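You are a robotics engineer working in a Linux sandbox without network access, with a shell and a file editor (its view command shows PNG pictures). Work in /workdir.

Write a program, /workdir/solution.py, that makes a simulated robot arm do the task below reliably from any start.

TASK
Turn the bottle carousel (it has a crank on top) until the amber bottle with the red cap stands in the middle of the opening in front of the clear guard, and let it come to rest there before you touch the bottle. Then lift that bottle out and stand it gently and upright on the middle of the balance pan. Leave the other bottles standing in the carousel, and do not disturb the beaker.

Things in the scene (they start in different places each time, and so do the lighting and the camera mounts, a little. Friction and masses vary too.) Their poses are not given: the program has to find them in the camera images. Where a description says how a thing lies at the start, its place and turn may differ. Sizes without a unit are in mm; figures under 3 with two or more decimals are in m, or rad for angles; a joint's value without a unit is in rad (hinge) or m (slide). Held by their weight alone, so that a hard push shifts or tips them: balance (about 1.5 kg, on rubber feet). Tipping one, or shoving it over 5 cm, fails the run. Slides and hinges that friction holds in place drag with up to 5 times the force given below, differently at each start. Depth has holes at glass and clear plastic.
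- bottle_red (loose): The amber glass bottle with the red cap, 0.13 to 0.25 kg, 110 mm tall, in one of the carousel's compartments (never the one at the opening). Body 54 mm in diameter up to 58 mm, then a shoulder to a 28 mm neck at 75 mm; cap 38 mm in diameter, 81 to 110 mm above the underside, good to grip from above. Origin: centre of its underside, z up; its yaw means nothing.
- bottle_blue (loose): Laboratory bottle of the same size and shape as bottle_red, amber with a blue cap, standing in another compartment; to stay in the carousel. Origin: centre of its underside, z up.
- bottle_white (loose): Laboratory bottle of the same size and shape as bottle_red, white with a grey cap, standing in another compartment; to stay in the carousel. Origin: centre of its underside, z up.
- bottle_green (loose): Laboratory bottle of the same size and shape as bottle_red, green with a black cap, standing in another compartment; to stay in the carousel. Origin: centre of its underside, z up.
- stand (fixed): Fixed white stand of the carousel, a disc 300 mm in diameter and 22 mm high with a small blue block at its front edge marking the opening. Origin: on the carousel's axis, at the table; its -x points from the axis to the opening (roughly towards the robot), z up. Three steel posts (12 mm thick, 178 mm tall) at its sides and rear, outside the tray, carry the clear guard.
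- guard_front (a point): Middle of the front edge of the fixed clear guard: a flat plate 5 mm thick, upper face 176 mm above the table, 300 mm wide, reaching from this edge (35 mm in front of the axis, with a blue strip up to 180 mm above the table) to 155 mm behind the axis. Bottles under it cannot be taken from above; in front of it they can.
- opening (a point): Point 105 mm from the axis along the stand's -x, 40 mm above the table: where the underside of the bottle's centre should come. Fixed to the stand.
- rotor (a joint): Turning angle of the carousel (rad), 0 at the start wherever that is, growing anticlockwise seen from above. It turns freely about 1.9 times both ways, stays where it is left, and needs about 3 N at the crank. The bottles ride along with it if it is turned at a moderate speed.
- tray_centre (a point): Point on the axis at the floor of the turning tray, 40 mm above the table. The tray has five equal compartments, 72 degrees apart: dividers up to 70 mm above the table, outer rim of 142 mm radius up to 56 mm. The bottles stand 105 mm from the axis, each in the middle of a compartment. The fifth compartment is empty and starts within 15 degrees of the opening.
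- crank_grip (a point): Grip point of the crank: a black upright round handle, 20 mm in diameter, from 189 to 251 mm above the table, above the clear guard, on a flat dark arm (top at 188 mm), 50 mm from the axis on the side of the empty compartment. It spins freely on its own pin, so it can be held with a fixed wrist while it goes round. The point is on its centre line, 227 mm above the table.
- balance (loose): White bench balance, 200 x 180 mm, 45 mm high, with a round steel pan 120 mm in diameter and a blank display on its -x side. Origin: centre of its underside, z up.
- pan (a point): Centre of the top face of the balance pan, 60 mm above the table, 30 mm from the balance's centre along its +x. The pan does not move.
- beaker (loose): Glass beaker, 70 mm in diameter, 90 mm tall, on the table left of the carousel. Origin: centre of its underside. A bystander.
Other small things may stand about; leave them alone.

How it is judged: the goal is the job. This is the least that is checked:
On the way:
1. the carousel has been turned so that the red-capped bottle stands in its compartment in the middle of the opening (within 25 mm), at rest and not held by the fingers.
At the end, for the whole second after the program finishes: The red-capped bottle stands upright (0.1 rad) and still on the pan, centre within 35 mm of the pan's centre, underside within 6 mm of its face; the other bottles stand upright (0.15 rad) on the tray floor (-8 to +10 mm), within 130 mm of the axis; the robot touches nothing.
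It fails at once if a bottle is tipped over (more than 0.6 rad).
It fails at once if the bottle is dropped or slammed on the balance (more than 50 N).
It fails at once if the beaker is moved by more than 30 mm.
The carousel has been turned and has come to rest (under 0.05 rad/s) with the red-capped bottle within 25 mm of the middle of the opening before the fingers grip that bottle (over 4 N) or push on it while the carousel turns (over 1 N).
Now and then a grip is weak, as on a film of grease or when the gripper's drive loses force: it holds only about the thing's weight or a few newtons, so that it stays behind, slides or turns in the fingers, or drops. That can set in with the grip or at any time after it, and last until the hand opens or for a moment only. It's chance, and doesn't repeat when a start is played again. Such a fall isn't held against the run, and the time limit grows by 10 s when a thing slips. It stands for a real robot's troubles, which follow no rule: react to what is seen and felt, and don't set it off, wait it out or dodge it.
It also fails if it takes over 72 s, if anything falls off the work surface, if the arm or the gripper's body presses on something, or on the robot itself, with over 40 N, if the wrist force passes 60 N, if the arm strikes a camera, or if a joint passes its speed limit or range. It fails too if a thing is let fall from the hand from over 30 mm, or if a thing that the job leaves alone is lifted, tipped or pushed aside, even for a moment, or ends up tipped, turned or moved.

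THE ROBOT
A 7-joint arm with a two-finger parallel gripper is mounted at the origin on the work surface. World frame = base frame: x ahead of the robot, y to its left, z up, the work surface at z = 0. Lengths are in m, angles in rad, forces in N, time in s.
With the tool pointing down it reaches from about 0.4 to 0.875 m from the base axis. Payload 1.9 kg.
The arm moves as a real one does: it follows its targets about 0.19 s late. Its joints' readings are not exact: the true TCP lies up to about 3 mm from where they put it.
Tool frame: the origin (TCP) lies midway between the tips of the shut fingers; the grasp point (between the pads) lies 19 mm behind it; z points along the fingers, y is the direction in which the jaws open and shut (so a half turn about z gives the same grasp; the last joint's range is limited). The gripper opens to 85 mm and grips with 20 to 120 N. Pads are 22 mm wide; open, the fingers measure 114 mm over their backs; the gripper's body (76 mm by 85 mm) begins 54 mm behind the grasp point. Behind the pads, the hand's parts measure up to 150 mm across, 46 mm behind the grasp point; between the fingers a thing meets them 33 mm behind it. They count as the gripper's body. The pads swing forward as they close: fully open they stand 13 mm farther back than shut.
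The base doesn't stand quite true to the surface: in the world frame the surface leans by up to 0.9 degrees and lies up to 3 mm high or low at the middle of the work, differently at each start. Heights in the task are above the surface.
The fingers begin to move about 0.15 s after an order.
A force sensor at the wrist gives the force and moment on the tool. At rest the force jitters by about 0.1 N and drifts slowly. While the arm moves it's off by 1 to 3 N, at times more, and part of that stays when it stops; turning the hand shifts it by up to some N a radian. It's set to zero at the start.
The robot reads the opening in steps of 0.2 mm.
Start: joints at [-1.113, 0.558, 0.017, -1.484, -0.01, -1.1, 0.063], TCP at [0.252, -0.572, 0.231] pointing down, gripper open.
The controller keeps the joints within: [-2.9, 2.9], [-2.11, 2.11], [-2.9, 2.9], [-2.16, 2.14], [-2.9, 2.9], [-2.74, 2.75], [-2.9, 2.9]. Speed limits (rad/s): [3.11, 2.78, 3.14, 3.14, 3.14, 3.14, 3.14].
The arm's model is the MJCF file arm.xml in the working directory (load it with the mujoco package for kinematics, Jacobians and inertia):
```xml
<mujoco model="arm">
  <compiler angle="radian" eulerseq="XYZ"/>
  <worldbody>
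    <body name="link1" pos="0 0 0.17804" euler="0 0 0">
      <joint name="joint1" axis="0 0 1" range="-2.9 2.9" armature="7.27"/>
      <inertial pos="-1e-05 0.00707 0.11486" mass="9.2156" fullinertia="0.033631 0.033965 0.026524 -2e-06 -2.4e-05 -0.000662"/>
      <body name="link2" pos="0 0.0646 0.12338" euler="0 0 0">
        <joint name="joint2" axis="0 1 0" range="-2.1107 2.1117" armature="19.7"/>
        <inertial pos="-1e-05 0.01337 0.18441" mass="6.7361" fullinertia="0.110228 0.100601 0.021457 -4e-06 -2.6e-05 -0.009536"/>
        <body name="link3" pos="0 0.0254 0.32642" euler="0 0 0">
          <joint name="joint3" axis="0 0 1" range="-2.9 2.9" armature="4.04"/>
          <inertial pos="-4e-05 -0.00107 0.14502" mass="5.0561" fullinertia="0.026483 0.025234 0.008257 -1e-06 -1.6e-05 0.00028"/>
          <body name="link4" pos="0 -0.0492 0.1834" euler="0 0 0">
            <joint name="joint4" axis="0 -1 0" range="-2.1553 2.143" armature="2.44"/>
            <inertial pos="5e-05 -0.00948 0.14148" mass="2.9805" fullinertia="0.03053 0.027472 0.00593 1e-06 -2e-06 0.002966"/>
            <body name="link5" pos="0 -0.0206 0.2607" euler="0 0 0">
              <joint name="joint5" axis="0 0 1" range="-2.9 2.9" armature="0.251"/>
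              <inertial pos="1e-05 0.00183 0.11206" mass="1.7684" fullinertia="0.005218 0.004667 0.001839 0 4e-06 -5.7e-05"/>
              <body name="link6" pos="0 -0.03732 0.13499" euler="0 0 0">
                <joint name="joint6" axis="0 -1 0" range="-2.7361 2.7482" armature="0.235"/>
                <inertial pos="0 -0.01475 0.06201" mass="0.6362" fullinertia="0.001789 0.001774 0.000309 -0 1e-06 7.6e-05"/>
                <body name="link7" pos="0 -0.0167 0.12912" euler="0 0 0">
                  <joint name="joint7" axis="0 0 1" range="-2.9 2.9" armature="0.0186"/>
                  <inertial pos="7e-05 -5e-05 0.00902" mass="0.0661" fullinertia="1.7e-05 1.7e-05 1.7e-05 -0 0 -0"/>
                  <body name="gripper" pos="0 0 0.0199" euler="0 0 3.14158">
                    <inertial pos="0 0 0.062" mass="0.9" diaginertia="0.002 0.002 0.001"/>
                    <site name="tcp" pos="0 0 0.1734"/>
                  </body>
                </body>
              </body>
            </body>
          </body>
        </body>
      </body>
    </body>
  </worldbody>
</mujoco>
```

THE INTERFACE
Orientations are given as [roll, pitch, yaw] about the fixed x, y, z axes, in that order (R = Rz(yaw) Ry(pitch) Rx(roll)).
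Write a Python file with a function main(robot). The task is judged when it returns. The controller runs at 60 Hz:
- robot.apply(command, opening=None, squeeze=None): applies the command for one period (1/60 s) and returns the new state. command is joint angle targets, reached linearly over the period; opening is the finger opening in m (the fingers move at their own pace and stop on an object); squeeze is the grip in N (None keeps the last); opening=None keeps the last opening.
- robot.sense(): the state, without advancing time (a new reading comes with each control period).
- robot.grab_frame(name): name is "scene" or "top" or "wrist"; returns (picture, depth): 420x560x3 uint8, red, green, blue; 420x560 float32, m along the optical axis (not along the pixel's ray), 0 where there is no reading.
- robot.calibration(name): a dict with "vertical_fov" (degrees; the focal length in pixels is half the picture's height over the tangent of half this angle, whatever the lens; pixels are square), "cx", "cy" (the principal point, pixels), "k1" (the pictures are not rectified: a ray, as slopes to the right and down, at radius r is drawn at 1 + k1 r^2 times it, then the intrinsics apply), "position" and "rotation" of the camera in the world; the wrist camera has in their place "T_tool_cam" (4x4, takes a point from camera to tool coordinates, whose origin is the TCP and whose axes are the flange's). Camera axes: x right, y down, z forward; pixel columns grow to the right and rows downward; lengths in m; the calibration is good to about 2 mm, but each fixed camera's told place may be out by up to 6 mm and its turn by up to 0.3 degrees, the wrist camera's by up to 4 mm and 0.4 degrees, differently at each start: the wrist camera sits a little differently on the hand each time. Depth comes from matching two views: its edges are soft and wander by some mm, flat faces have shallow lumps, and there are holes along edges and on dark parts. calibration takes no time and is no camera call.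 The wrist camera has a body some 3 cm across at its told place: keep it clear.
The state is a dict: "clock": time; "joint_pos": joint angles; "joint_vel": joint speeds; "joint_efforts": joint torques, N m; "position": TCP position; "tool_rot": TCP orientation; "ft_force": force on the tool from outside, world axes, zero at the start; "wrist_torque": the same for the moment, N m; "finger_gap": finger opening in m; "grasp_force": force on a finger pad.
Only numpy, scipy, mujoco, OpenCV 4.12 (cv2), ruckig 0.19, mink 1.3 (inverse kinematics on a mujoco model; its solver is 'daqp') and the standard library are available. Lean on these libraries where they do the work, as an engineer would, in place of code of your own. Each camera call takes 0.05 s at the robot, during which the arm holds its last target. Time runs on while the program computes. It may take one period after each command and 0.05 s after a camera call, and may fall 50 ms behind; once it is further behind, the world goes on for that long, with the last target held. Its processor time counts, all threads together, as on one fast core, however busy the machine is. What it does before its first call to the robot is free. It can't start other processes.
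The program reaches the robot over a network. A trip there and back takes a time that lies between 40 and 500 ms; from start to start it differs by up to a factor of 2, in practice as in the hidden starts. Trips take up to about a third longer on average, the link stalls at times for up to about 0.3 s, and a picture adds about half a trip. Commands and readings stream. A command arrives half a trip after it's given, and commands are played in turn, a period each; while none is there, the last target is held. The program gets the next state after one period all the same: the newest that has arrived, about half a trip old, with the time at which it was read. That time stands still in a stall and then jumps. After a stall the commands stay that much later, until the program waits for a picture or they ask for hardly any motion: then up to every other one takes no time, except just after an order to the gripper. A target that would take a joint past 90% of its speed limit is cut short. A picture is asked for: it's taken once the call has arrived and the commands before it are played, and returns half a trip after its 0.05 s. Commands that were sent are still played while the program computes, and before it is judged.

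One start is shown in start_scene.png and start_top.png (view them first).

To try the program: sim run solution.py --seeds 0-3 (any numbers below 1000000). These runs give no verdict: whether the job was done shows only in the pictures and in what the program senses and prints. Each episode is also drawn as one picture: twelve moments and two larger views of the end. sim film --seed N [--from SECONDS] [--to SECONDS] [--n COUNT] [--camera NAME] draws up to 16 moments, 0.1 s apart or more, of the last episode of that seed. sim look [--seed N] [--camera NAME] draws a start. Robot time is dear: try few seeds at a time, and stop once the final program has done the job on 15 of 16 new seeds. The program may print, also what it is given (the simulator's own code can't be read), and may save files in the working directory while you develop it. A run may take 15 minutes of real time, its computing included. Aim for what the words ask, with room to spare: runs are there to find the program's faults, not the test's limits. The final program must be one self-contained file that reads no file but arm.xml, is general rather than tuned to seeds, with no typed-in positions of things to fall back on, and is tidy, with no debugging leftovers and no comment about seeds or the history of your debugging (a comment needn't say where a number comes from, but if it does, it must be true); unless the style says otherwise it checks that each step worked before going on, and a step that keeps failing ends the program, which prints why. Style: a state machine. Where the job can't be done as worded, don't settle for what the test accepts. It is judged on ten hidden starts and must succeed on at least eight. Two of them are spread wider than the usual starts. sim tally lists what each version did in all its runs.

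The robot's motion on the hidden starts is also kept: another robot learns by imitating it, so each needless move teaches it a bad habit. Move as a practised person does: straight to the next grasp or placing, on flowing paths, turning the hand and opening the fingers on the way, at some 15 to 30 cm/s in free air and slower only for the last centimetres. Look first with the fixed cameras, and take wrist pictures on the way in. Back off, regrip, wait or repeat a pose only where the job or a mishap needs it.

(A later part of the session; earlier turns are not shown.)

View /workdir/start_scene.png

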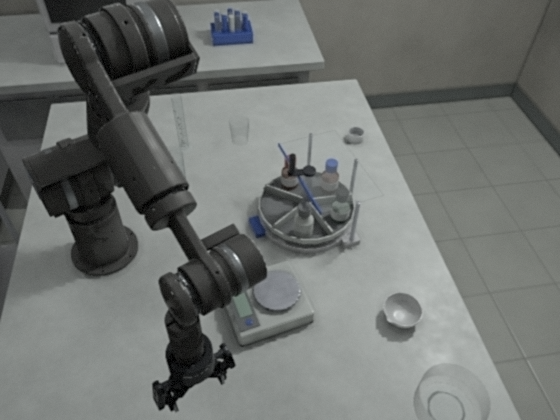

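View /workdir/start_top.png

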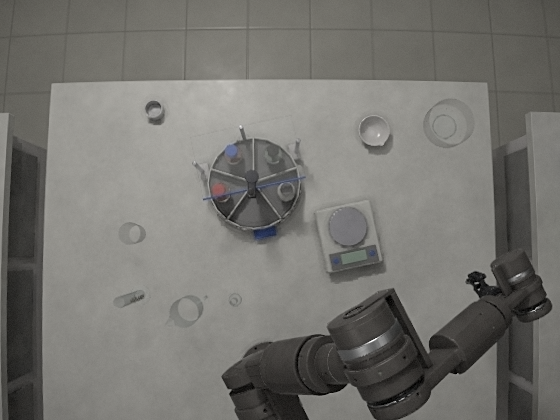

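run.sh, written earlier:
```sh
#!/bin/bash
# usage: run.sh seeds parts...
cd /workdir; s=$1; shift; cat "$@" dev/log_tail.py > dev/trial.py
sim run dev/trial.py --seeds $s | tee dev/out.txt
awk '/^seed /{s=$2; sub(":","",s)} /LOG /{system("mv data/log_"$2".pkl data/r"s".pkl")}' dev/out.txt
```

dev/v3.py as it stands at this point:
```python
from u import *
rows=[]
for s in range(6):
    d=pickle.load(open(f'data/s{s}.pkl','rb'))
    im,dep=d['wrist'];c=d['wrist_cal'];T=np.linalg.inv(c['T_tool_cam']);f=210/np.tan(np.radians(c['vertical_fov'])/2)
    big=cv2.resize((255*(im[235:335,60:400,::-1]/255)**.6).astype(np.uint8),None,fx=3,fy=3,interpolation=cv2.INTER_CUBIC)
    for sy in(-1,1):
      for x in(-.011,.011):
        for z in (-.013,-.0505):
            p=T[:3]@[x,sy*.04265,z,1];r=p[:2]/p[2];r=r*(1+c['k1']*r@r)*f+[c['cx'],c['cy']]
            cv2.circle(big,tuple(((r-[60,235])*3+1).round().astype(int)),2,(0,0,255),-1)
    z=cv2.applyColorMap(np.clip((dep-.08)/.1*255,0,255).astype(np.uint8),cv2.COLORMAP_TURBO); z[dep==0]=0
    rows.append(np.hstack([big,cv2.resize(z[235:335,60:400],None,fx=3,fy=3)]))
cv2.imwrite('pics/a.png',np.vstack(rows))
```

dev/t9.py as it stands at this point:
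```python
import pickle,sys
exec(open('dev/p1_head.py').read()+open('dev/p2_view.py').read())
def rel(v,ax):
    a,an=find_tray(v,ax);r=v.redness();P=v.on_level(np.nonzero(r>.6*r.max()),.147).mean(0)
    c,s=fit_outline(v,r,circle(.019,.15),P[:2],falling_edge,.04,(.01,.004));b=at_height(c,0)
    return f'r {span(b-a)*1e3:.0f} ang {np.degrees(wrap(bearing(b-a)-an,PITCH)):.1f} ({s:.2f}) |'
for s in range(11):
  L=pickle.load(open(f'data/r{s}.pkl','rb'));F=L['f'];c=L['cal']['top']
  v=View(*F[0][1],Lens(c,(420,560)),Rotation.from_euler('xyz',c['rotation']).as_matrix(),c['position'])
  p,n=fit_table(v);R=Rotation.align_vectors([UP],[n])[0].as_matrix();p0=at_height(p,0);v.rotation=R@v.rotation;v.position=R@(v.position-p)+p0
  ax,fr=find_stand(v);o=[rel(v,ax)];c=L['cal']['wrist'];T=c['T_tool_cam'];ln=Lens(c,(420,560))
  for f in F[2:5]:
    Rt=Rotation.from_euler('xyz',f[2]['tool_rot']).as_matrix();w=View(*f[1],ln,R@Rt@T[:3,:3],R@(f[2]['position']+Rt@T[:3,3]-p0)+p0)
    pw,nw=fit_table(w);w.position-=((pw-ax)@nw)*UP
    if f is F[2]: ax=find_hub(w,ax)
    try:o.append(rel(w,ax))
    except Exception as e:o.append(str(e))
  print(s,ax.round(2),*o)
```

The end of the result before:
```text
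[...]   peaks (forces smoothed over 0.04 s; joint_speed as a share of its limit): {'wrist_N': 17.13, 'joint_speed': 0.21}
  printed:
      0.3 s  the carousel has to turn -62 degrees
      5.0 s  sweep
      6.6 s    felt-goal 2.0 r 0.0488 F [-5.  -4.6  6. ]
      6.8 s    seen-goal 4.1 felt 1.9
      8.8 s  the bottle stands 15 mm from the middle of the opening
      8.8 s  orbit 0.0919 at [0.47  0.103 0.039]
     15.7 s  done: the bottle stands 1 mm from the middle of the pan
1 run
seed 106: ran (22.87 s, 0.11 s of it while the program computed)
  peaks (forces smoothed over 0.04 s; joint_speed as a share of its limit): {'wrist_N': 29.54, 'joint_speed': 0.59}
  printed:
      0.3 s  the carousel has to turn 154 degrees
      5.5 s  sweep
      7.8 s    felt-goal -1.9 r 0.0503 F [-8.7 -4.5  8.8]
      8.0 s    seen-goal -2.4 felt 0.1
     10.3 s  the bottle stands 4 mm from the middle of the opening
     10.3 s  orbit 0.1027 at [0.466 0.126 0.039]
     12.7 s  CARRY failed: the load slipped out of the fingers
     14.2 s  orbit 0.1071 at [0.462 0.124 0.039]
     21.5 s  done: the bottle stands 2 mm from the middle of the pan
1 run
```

```bash
cd /workdir; cat dev/p[1234]_*.py > solution.py; sim run solution.py --seeds 200-207 | grep -v drawn; sim run solution.py --seeds 208-215 | grep -v drawn
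python3 - <<'E'
import glob,cv2,numpy as np
T=[cv2.putText(cv2.resize(cv2.imread(glob.glob(f'pics/film_*_{s}.png')[0])[675:],None,fx=.55,fy=.55,interpolation=cv2.INTER_AREA),str(s),(5,40),0,.7,(0,255,255),2) for s in range(200,216)];T+=[T[0]*0]*2
cv2.imwrite('pics/a.png',np.vstack([np.hstack(T[i:i+3]) for i in range(0,18,3)]))
E
```

View /workdir/pics/a.png

```text
seed 200: ran (19.74 s, 0.07 s of it while the program computed)
  peaks (forces smoothed over 0.04 s; joint_speed as a share of its limit): {'wrist_N': 28.29, 'joint_speed': 0.61}
  printed:
      0.3 s  the carousel has to turn 148 degrees
     10.4 s  the bottle stands 7 mm from the middle of the opening
     18.4 s  done: the bottle stands 2 mm from the middle of the pan
seed 201: ran (18.89 s, 0.07 s of it while the program computed)
  peaks (forces smoothed over 0.04 s; joint_speed as a share of its limit): {'wrist_N': 18.72, 'joint_speed': 0.2}
  printed:
      0.4 s  the carousel has to turn -73 degrees
     10.6 s  the bottle stands 3 mm from the middle of the opening
     17.6 s  done: the bottle stands 1 mm from the middle of the pan
seed 202: ran (17.52 s, 0.07 s of it while the program computed)
  peaks (forces smoothed over 0.04 s; joint_speed as a share of its limit): {'wrist_N': 23.67, 'joint_speed': 0.54}
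  printed:
      0.3 s  the carousel has to turn -154 degrees
      9.8 s  the bottle stands 1 mm from the middle of the opening
     16.2 s  done: the bottle stands 2 mm from the middle of the pan
seed 203: ran (17.72 s, 0.07 s of it while the program computed)
  peaks (forces smoothed over 0.04 s; joint_speed as a share of its limit): {'wrist_N': 15.27, 'joint_speed': 0.23}
  printed:
      0.3 s  the carousel has to turn -55 degrees
      9.4 s  the bottle stands 22 mm from the middle of the opening
     16.4 s  done: the bottle stands 1 mm from the middle of the pan
seed 204: ran (19.86 s, 0.05 s of it while the program computed)
  peaks (forces smoothed over 0.04 s; joint_speed as a share of its limit): {'wrist_N': 16.7, 'joint_speed': 0.61}
  printed:
      0.3 s  the carousel has to turn 151 degrees
     10.9 s  the bottle stands 3 mm from the middle of the opening
     18.5 s  done: the bottle stands 3 mm from the middle of the pan
seed 205: ran (16.65 s, 0.06 s of it while the program computed)
  peaks (forces smoothed over 0.04 s; joint_speed as a share of its limit): {'wrist_N': 13.44, 'joint_speed': 0.24}
  printed:
      0.3 s  the carousel has to turn -60 degrees
      8.7 s  the bottle stands 1 mm from the middle of the opening
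     15.3 s  done: the bottle stands 2 mm from the middle of the pan
seed 206: ran (18.18 s, 0.07 s of it while the program computed)
  peaks (forces smoothed over 0.04 s; joint_speed as a share of its limit): {'wrist_N': 20.58, 'joint_speed': 0.24}
  printed:
      0.3 s  the carousel has to turn -83 degrees
      9.8 s  the bottle stands 1 mm from the middle of the opening
     16.9 s  done: the bottle stands 2 mm from the middle of the pan
seed 207: ran (18.28 s, 0.07 s of it while the program computed)
  peaks (forces smoothed over 0.04 s; joint_speed as a share of its limit): {'wrist_N': 11.83, 'joint_speed': 0.55}
  printed:
      0.3 s  the carousel has to turn 150 degrees
     10.0 s  the bottle stands 5 mm from the middle of the opening
     16.9 s  done: the bottle stands 2 mm from the middle of the pan
8 run
seed 208: ran (19.39 s, 0.07 s of it while the program computed)
  peaks (forces smoothed over 0.04 s; joint_speed as a share of its limit): {'wrist_N': 22.1, 'joint_speed': 0.6}
  printed:
      0.3 s  the carousel has to turn 131 degrees
     10.2 s  the bottle stands 5 mm from the middle of the opening
     18.1 s  done: the bottle stands 3 mm from the middle of the pan
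seed 209: ran (18.44 s, 0.07 s of it while the program computed)
  peaks (forces smoothed over 0.04 s; joint_speed as a share of its limit): {'wrist_N': 16.26, 'joint_speed': 0.22}
  printed:
      0.3 s  the carousel has to turn -77 degrees
      9.2 s  the bottle stands 9 mm from the middle of the opening
     17.1 s  done: the bottle stands 1 mm from the middle of the pan
seed 210: ran (17.99 s, 0.07 s of it while the program computed)
  peaks (forces smoothed over 0.04 s; joint_speed as a share of its limit): {'wrist_N': 26.7, 'joint_speed': 0.55}
  printed:
      0.3 s  the carousel has to turn -142 degrees
      9.9 s  the bottle stands 2 mm from the middle of the opening
     16.7 s  done: the bottle stands 0 mm from the middle of the pan
seed 211: ran (23.18 s, 0.07 s of it while the program computed)
  peaks (forces smoothed over 0.04 s; joint_speed as a share of its limit): {'wrist_N': 23.51, 'joint_speed': 0.18}
  printed:
      0.3 s  the carousel has to turn -63 degrees
      8.8 s  the bottle stands 16 mm from the middle of the opening
      8.8 s  REACH_BOTTLE failed: the bottle is not in the middle of the opening
     14.9 s  the bottle stands 7 mm from the middle of the opening
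     21.9 s  done: the bottle stands 1 mm from the middle of the pan
seed 212: ran (15.65 s, 0.06 s of it while the program computed)
  peaks (forces smoothed over 0.04 s; joint_speed as a share of its limit): {'wrist_N': 13.0, 'joint_speed': 0.19}
  printed:
      0.3 s  the carousel has to turn 57 degrees
      8.2 s  the bottle stands 22 mm from the middle of the opening
     14.3 s  done: the bottle stands 2 mm from the middle of the pan
seed 213: ran (18.02 s, 0.07 s of it while the program computed)
  peaks (forces smoothed over 0.04 s; joint_speed as a share of its limit): {'wrist_N': 21.12, 'joint_speed': 0.38}
  printed:
      0.3 s  the carousel has to turn -51 degrees
      8.9 s  the bottle stands 16 mm from the middle of the opening
     16.7 s  done: the bottle stands 2 mm from the middle of the pan
seed 214: ran (18.48 s, 0.07 s of it while the program computed)
  peaks (forces smoothed over 0.04 s; joint_speed as a share of its limit): {'wrist_N': 17.61, 'joint_speed': 0.57}
  printed:
      0.3 s  the carousel has to turn -131 degrees
      9.9 s  the bottle stands 2 mm from the middle of the opening
     17.1 s  done: the bottle stands 2 mm from the middle of the pan
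seed 215: ran (19.03 s, 0.07 s of it while the program computed)
  peaks (forces smoothed over 0.04 s; joint_speed as a share of its limit): {'wrist_N': 13.38, 'joint_speed': 0.56}
  printed:
      0.4 s  the carousel has to turn -145 degrees
     10.0 s  the bottle stands 2 mm from the middle of the opening
     17.7 s  done: the bottle stands 1 mm from the middle of the pan
8 run
```

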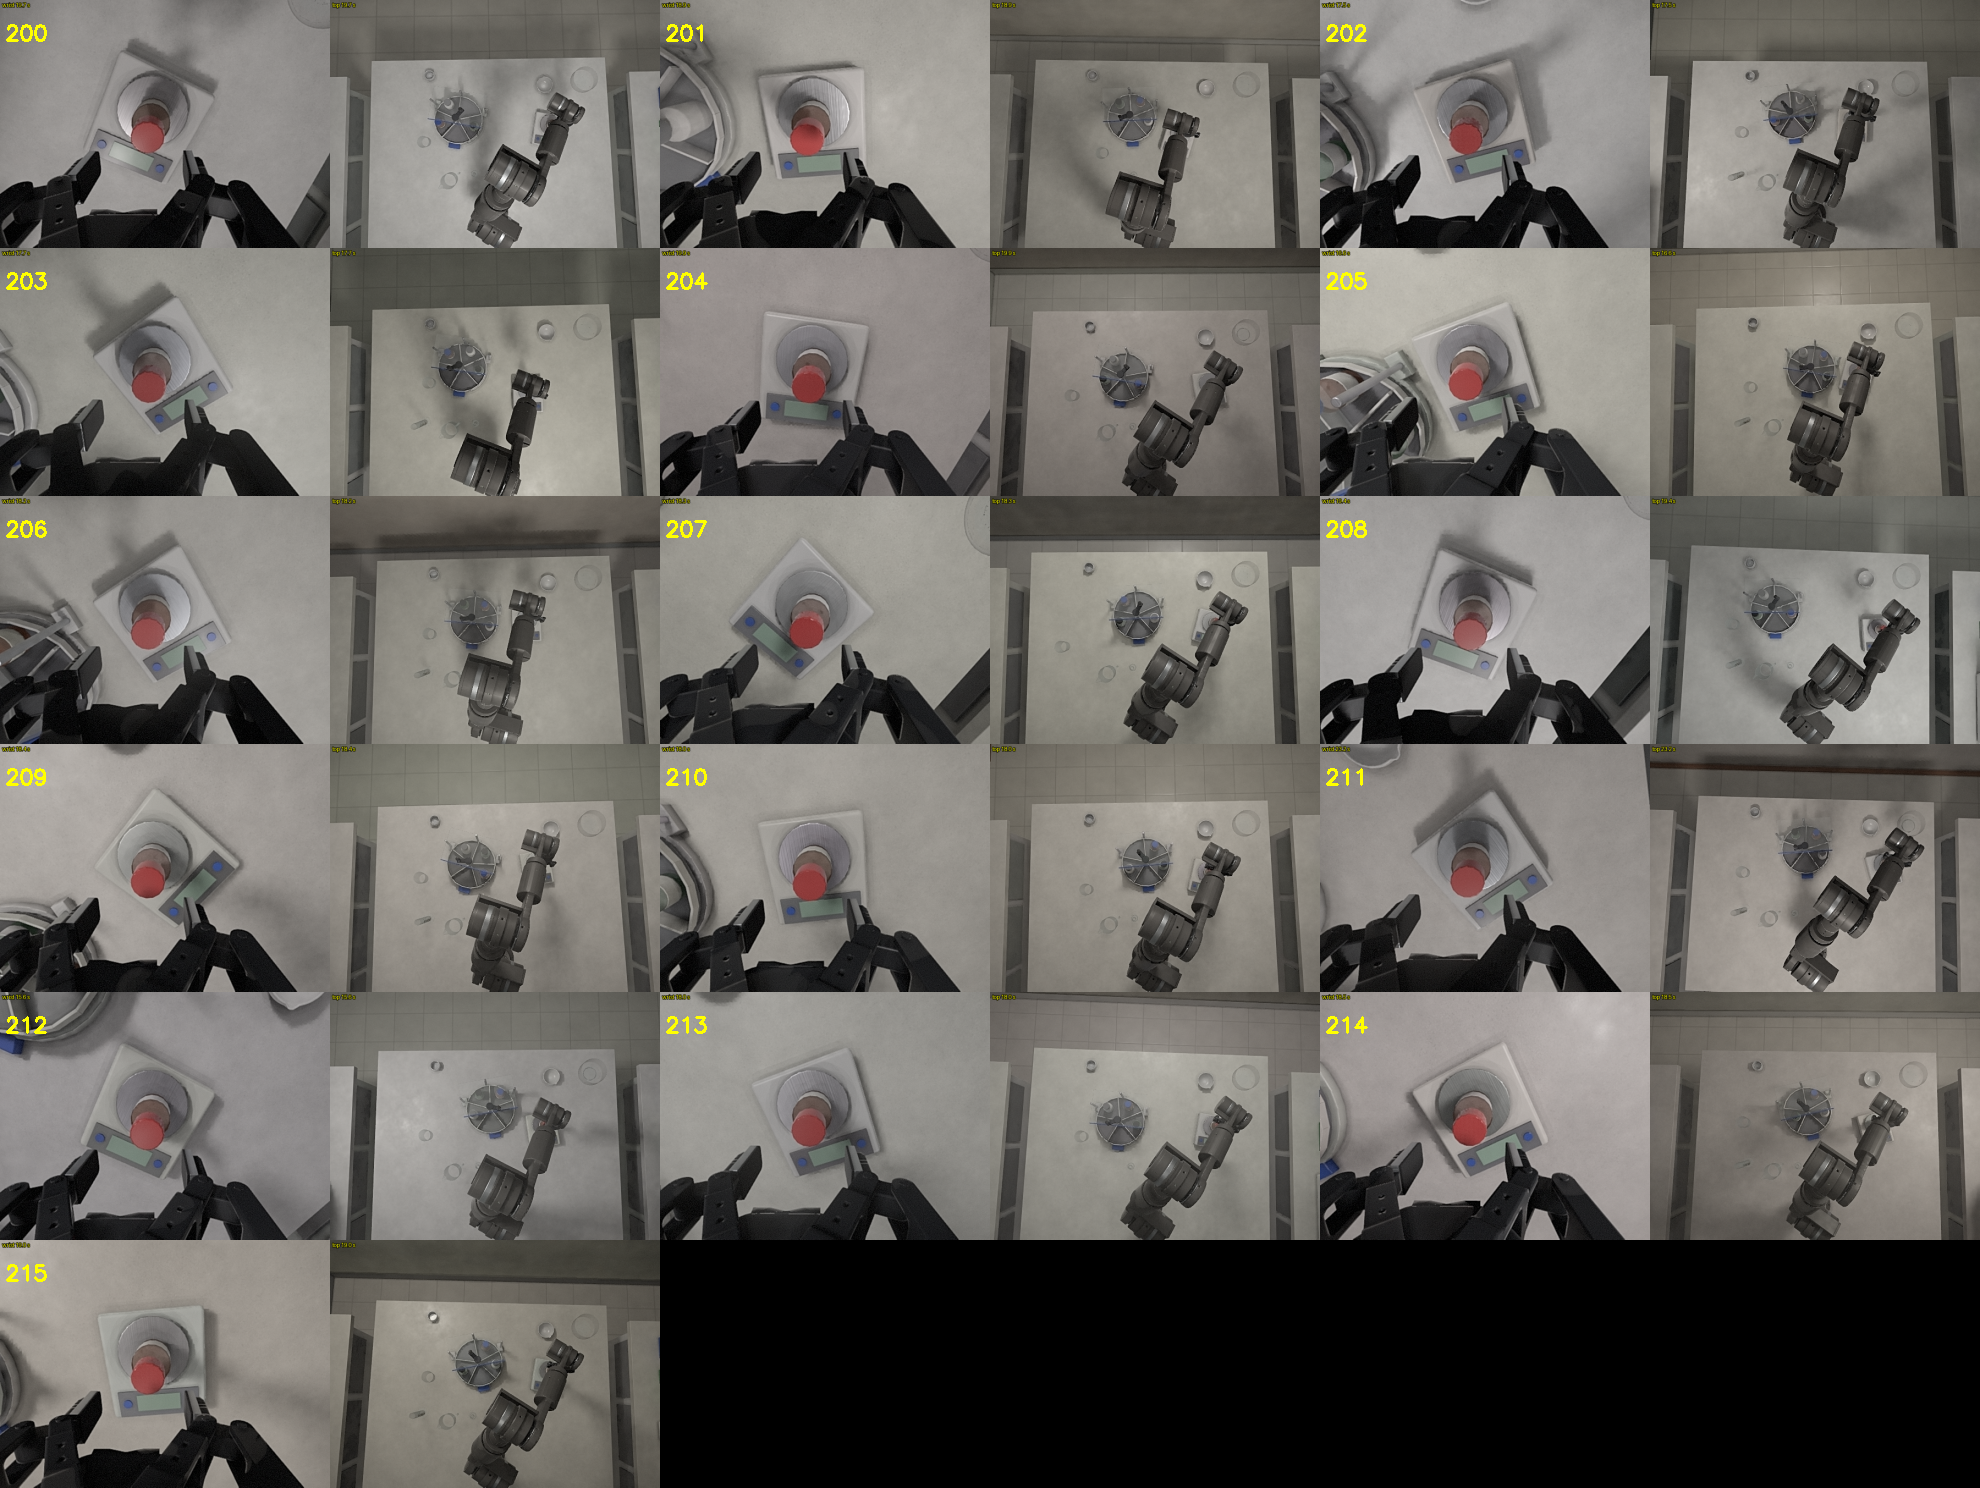

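```bash
cd /workdir; for s in 203 211-212; do dev/run.sh $s dev/p[1234]_*.py dev/spy.py | grep -v -e LOG -e drawn; done; sed -i 's/for s in range(11):/for s in sys.argv[1:]:/' dev/t9.py; python3 dev/t9.py 203 211 212
python3 - <<'E'
import pickle,cv2,numpy as np
R=[]
for s in (203,211,212):
    F=pickle.load(open(f'data/r{s}.pkl','rb'))['f'];im,dep=F[0][1]
    n_,l,st,ce=cv2.connectedComponentsWithStats(cv2.erode((dep==0).astype(np.uint8),np.ones((15,15))));u,v=ce[1+st[1:,4].argmax()].astype(int)
    R.append(np.hstack([cv2.resize(im[v-45:v+85,u-65:u+65,::-1],(420,420),interpolation=cv2.INTER_CUBIC)]+[f[1][0][:,:520,::-1] for f in F[2:5]]))
cv2.imwrite('pics/a.png',np.vstack(R))
E
```

View /workdir/pics/a.png

```text
seed 203: ran (17.71 s, 0.06 s of it while the program computed)
  peaks (forces smoothed over 0.04 s; joint_speed as a share of its limit): {'wrist_N': 14.11, 'joint_speed': 0.23}
  printed:
      0.3 s  the carousel has to turn -55 degrees
      5.7 s  sweep
      7.1 s    felt-goal -0.4 r 0.0507 F [-2.2 -2.6 -3.7]
      7.2 s    seen-goal 0.4 felt -3.4
      9.4 s  the bottle stands 22 mm from the middle of the opening
      9.4 s  orbit 0.0856 at [0.479 0.179 0.038]
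     16.4 s  done: the bottle stands 2 mm from the middle of the pan
1 run
seed 211: ran (23.22 s, 0.11 s of it while the program computed)
  peaks (forces smoothed over 0.04 s; joint_speed as a share of its limit): {'wrist_N': 22.39, 'joint_speed': 0.18}
  printed:
      0.3 s  the carousel has to turn -63 degrees
      5.1 s  sweep
      6.6 s    felt-goal -1.6 r 0.0540 F [ -4.8 -10.   12.5]
      6.7 s    seen-goal 0.2 felt -3.1
      8.8 s  the bottle stands 18 mm from the middle of the opening
      8.8 s  REACH_BOTTLE failed: the bottle is not in the middle of the opening
     12.0 s  sweep
     12.7 s    felt-goal 0.5 r 0.0530 F [ -5.3 -12.   15.8]
     12.8 s    seen-goal -3.4 felt -3.5
     14.9 s  the bottle stands 6 mm from the middle of the opening
     14.9 s  orbit 0.1048 at [0.511 0.047 0.039]
     21.8 s  done: the bottle stands 2 mm from the middle of the pan
seed 212: ran (15.65 s, 0.06 s of it while the program computed)
  peaks (forces smoothed over 0.04 s; joint_speed as a share of its limit): {'wrist_N': 13.0, 'joint_speed': 0.19}
  printed:
      0.3 s  the carousel has to turn 57 degrees
      4.7 s  sweep
      6.0 s    felt-goal 0.1 r 0.0516 F [-3.8  2.4 -3. ]
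      6.2 s    seen-goal -0.1 felt 2.8
      8.2 s  the bottle stands 22 mm from the middle of the opening
      8.2 s  orbit 0.0849 at [0.484 0.024 0.04 ]
     14.3 s  done: the bottle stands 2 mm from the middle of the pan
2 run
203 [0.56 0.18 0.  ] r 83 ang -5.3 (0.80) | r 86 ang -7.1 (0.82) | r 84 ang -6.6 (0.85) | r 87 ang -6.6 (0.87) |
211 [0.62 0.05 0.  ] r 104 ang -4.7 (0.33) | r 105 ang -0.7 (0.70) | r 103 ang 0.1 (0.92) | r 106 ang -0.1 (0.83) |
212 [0.57 0.03 0.  ] r 80 ang 3.6 (0.68) | r 84 ang 2.0 (0.73) | r 82 ang 2.1 (0.72) | r 83 ang 1.9 (0.70) |
```

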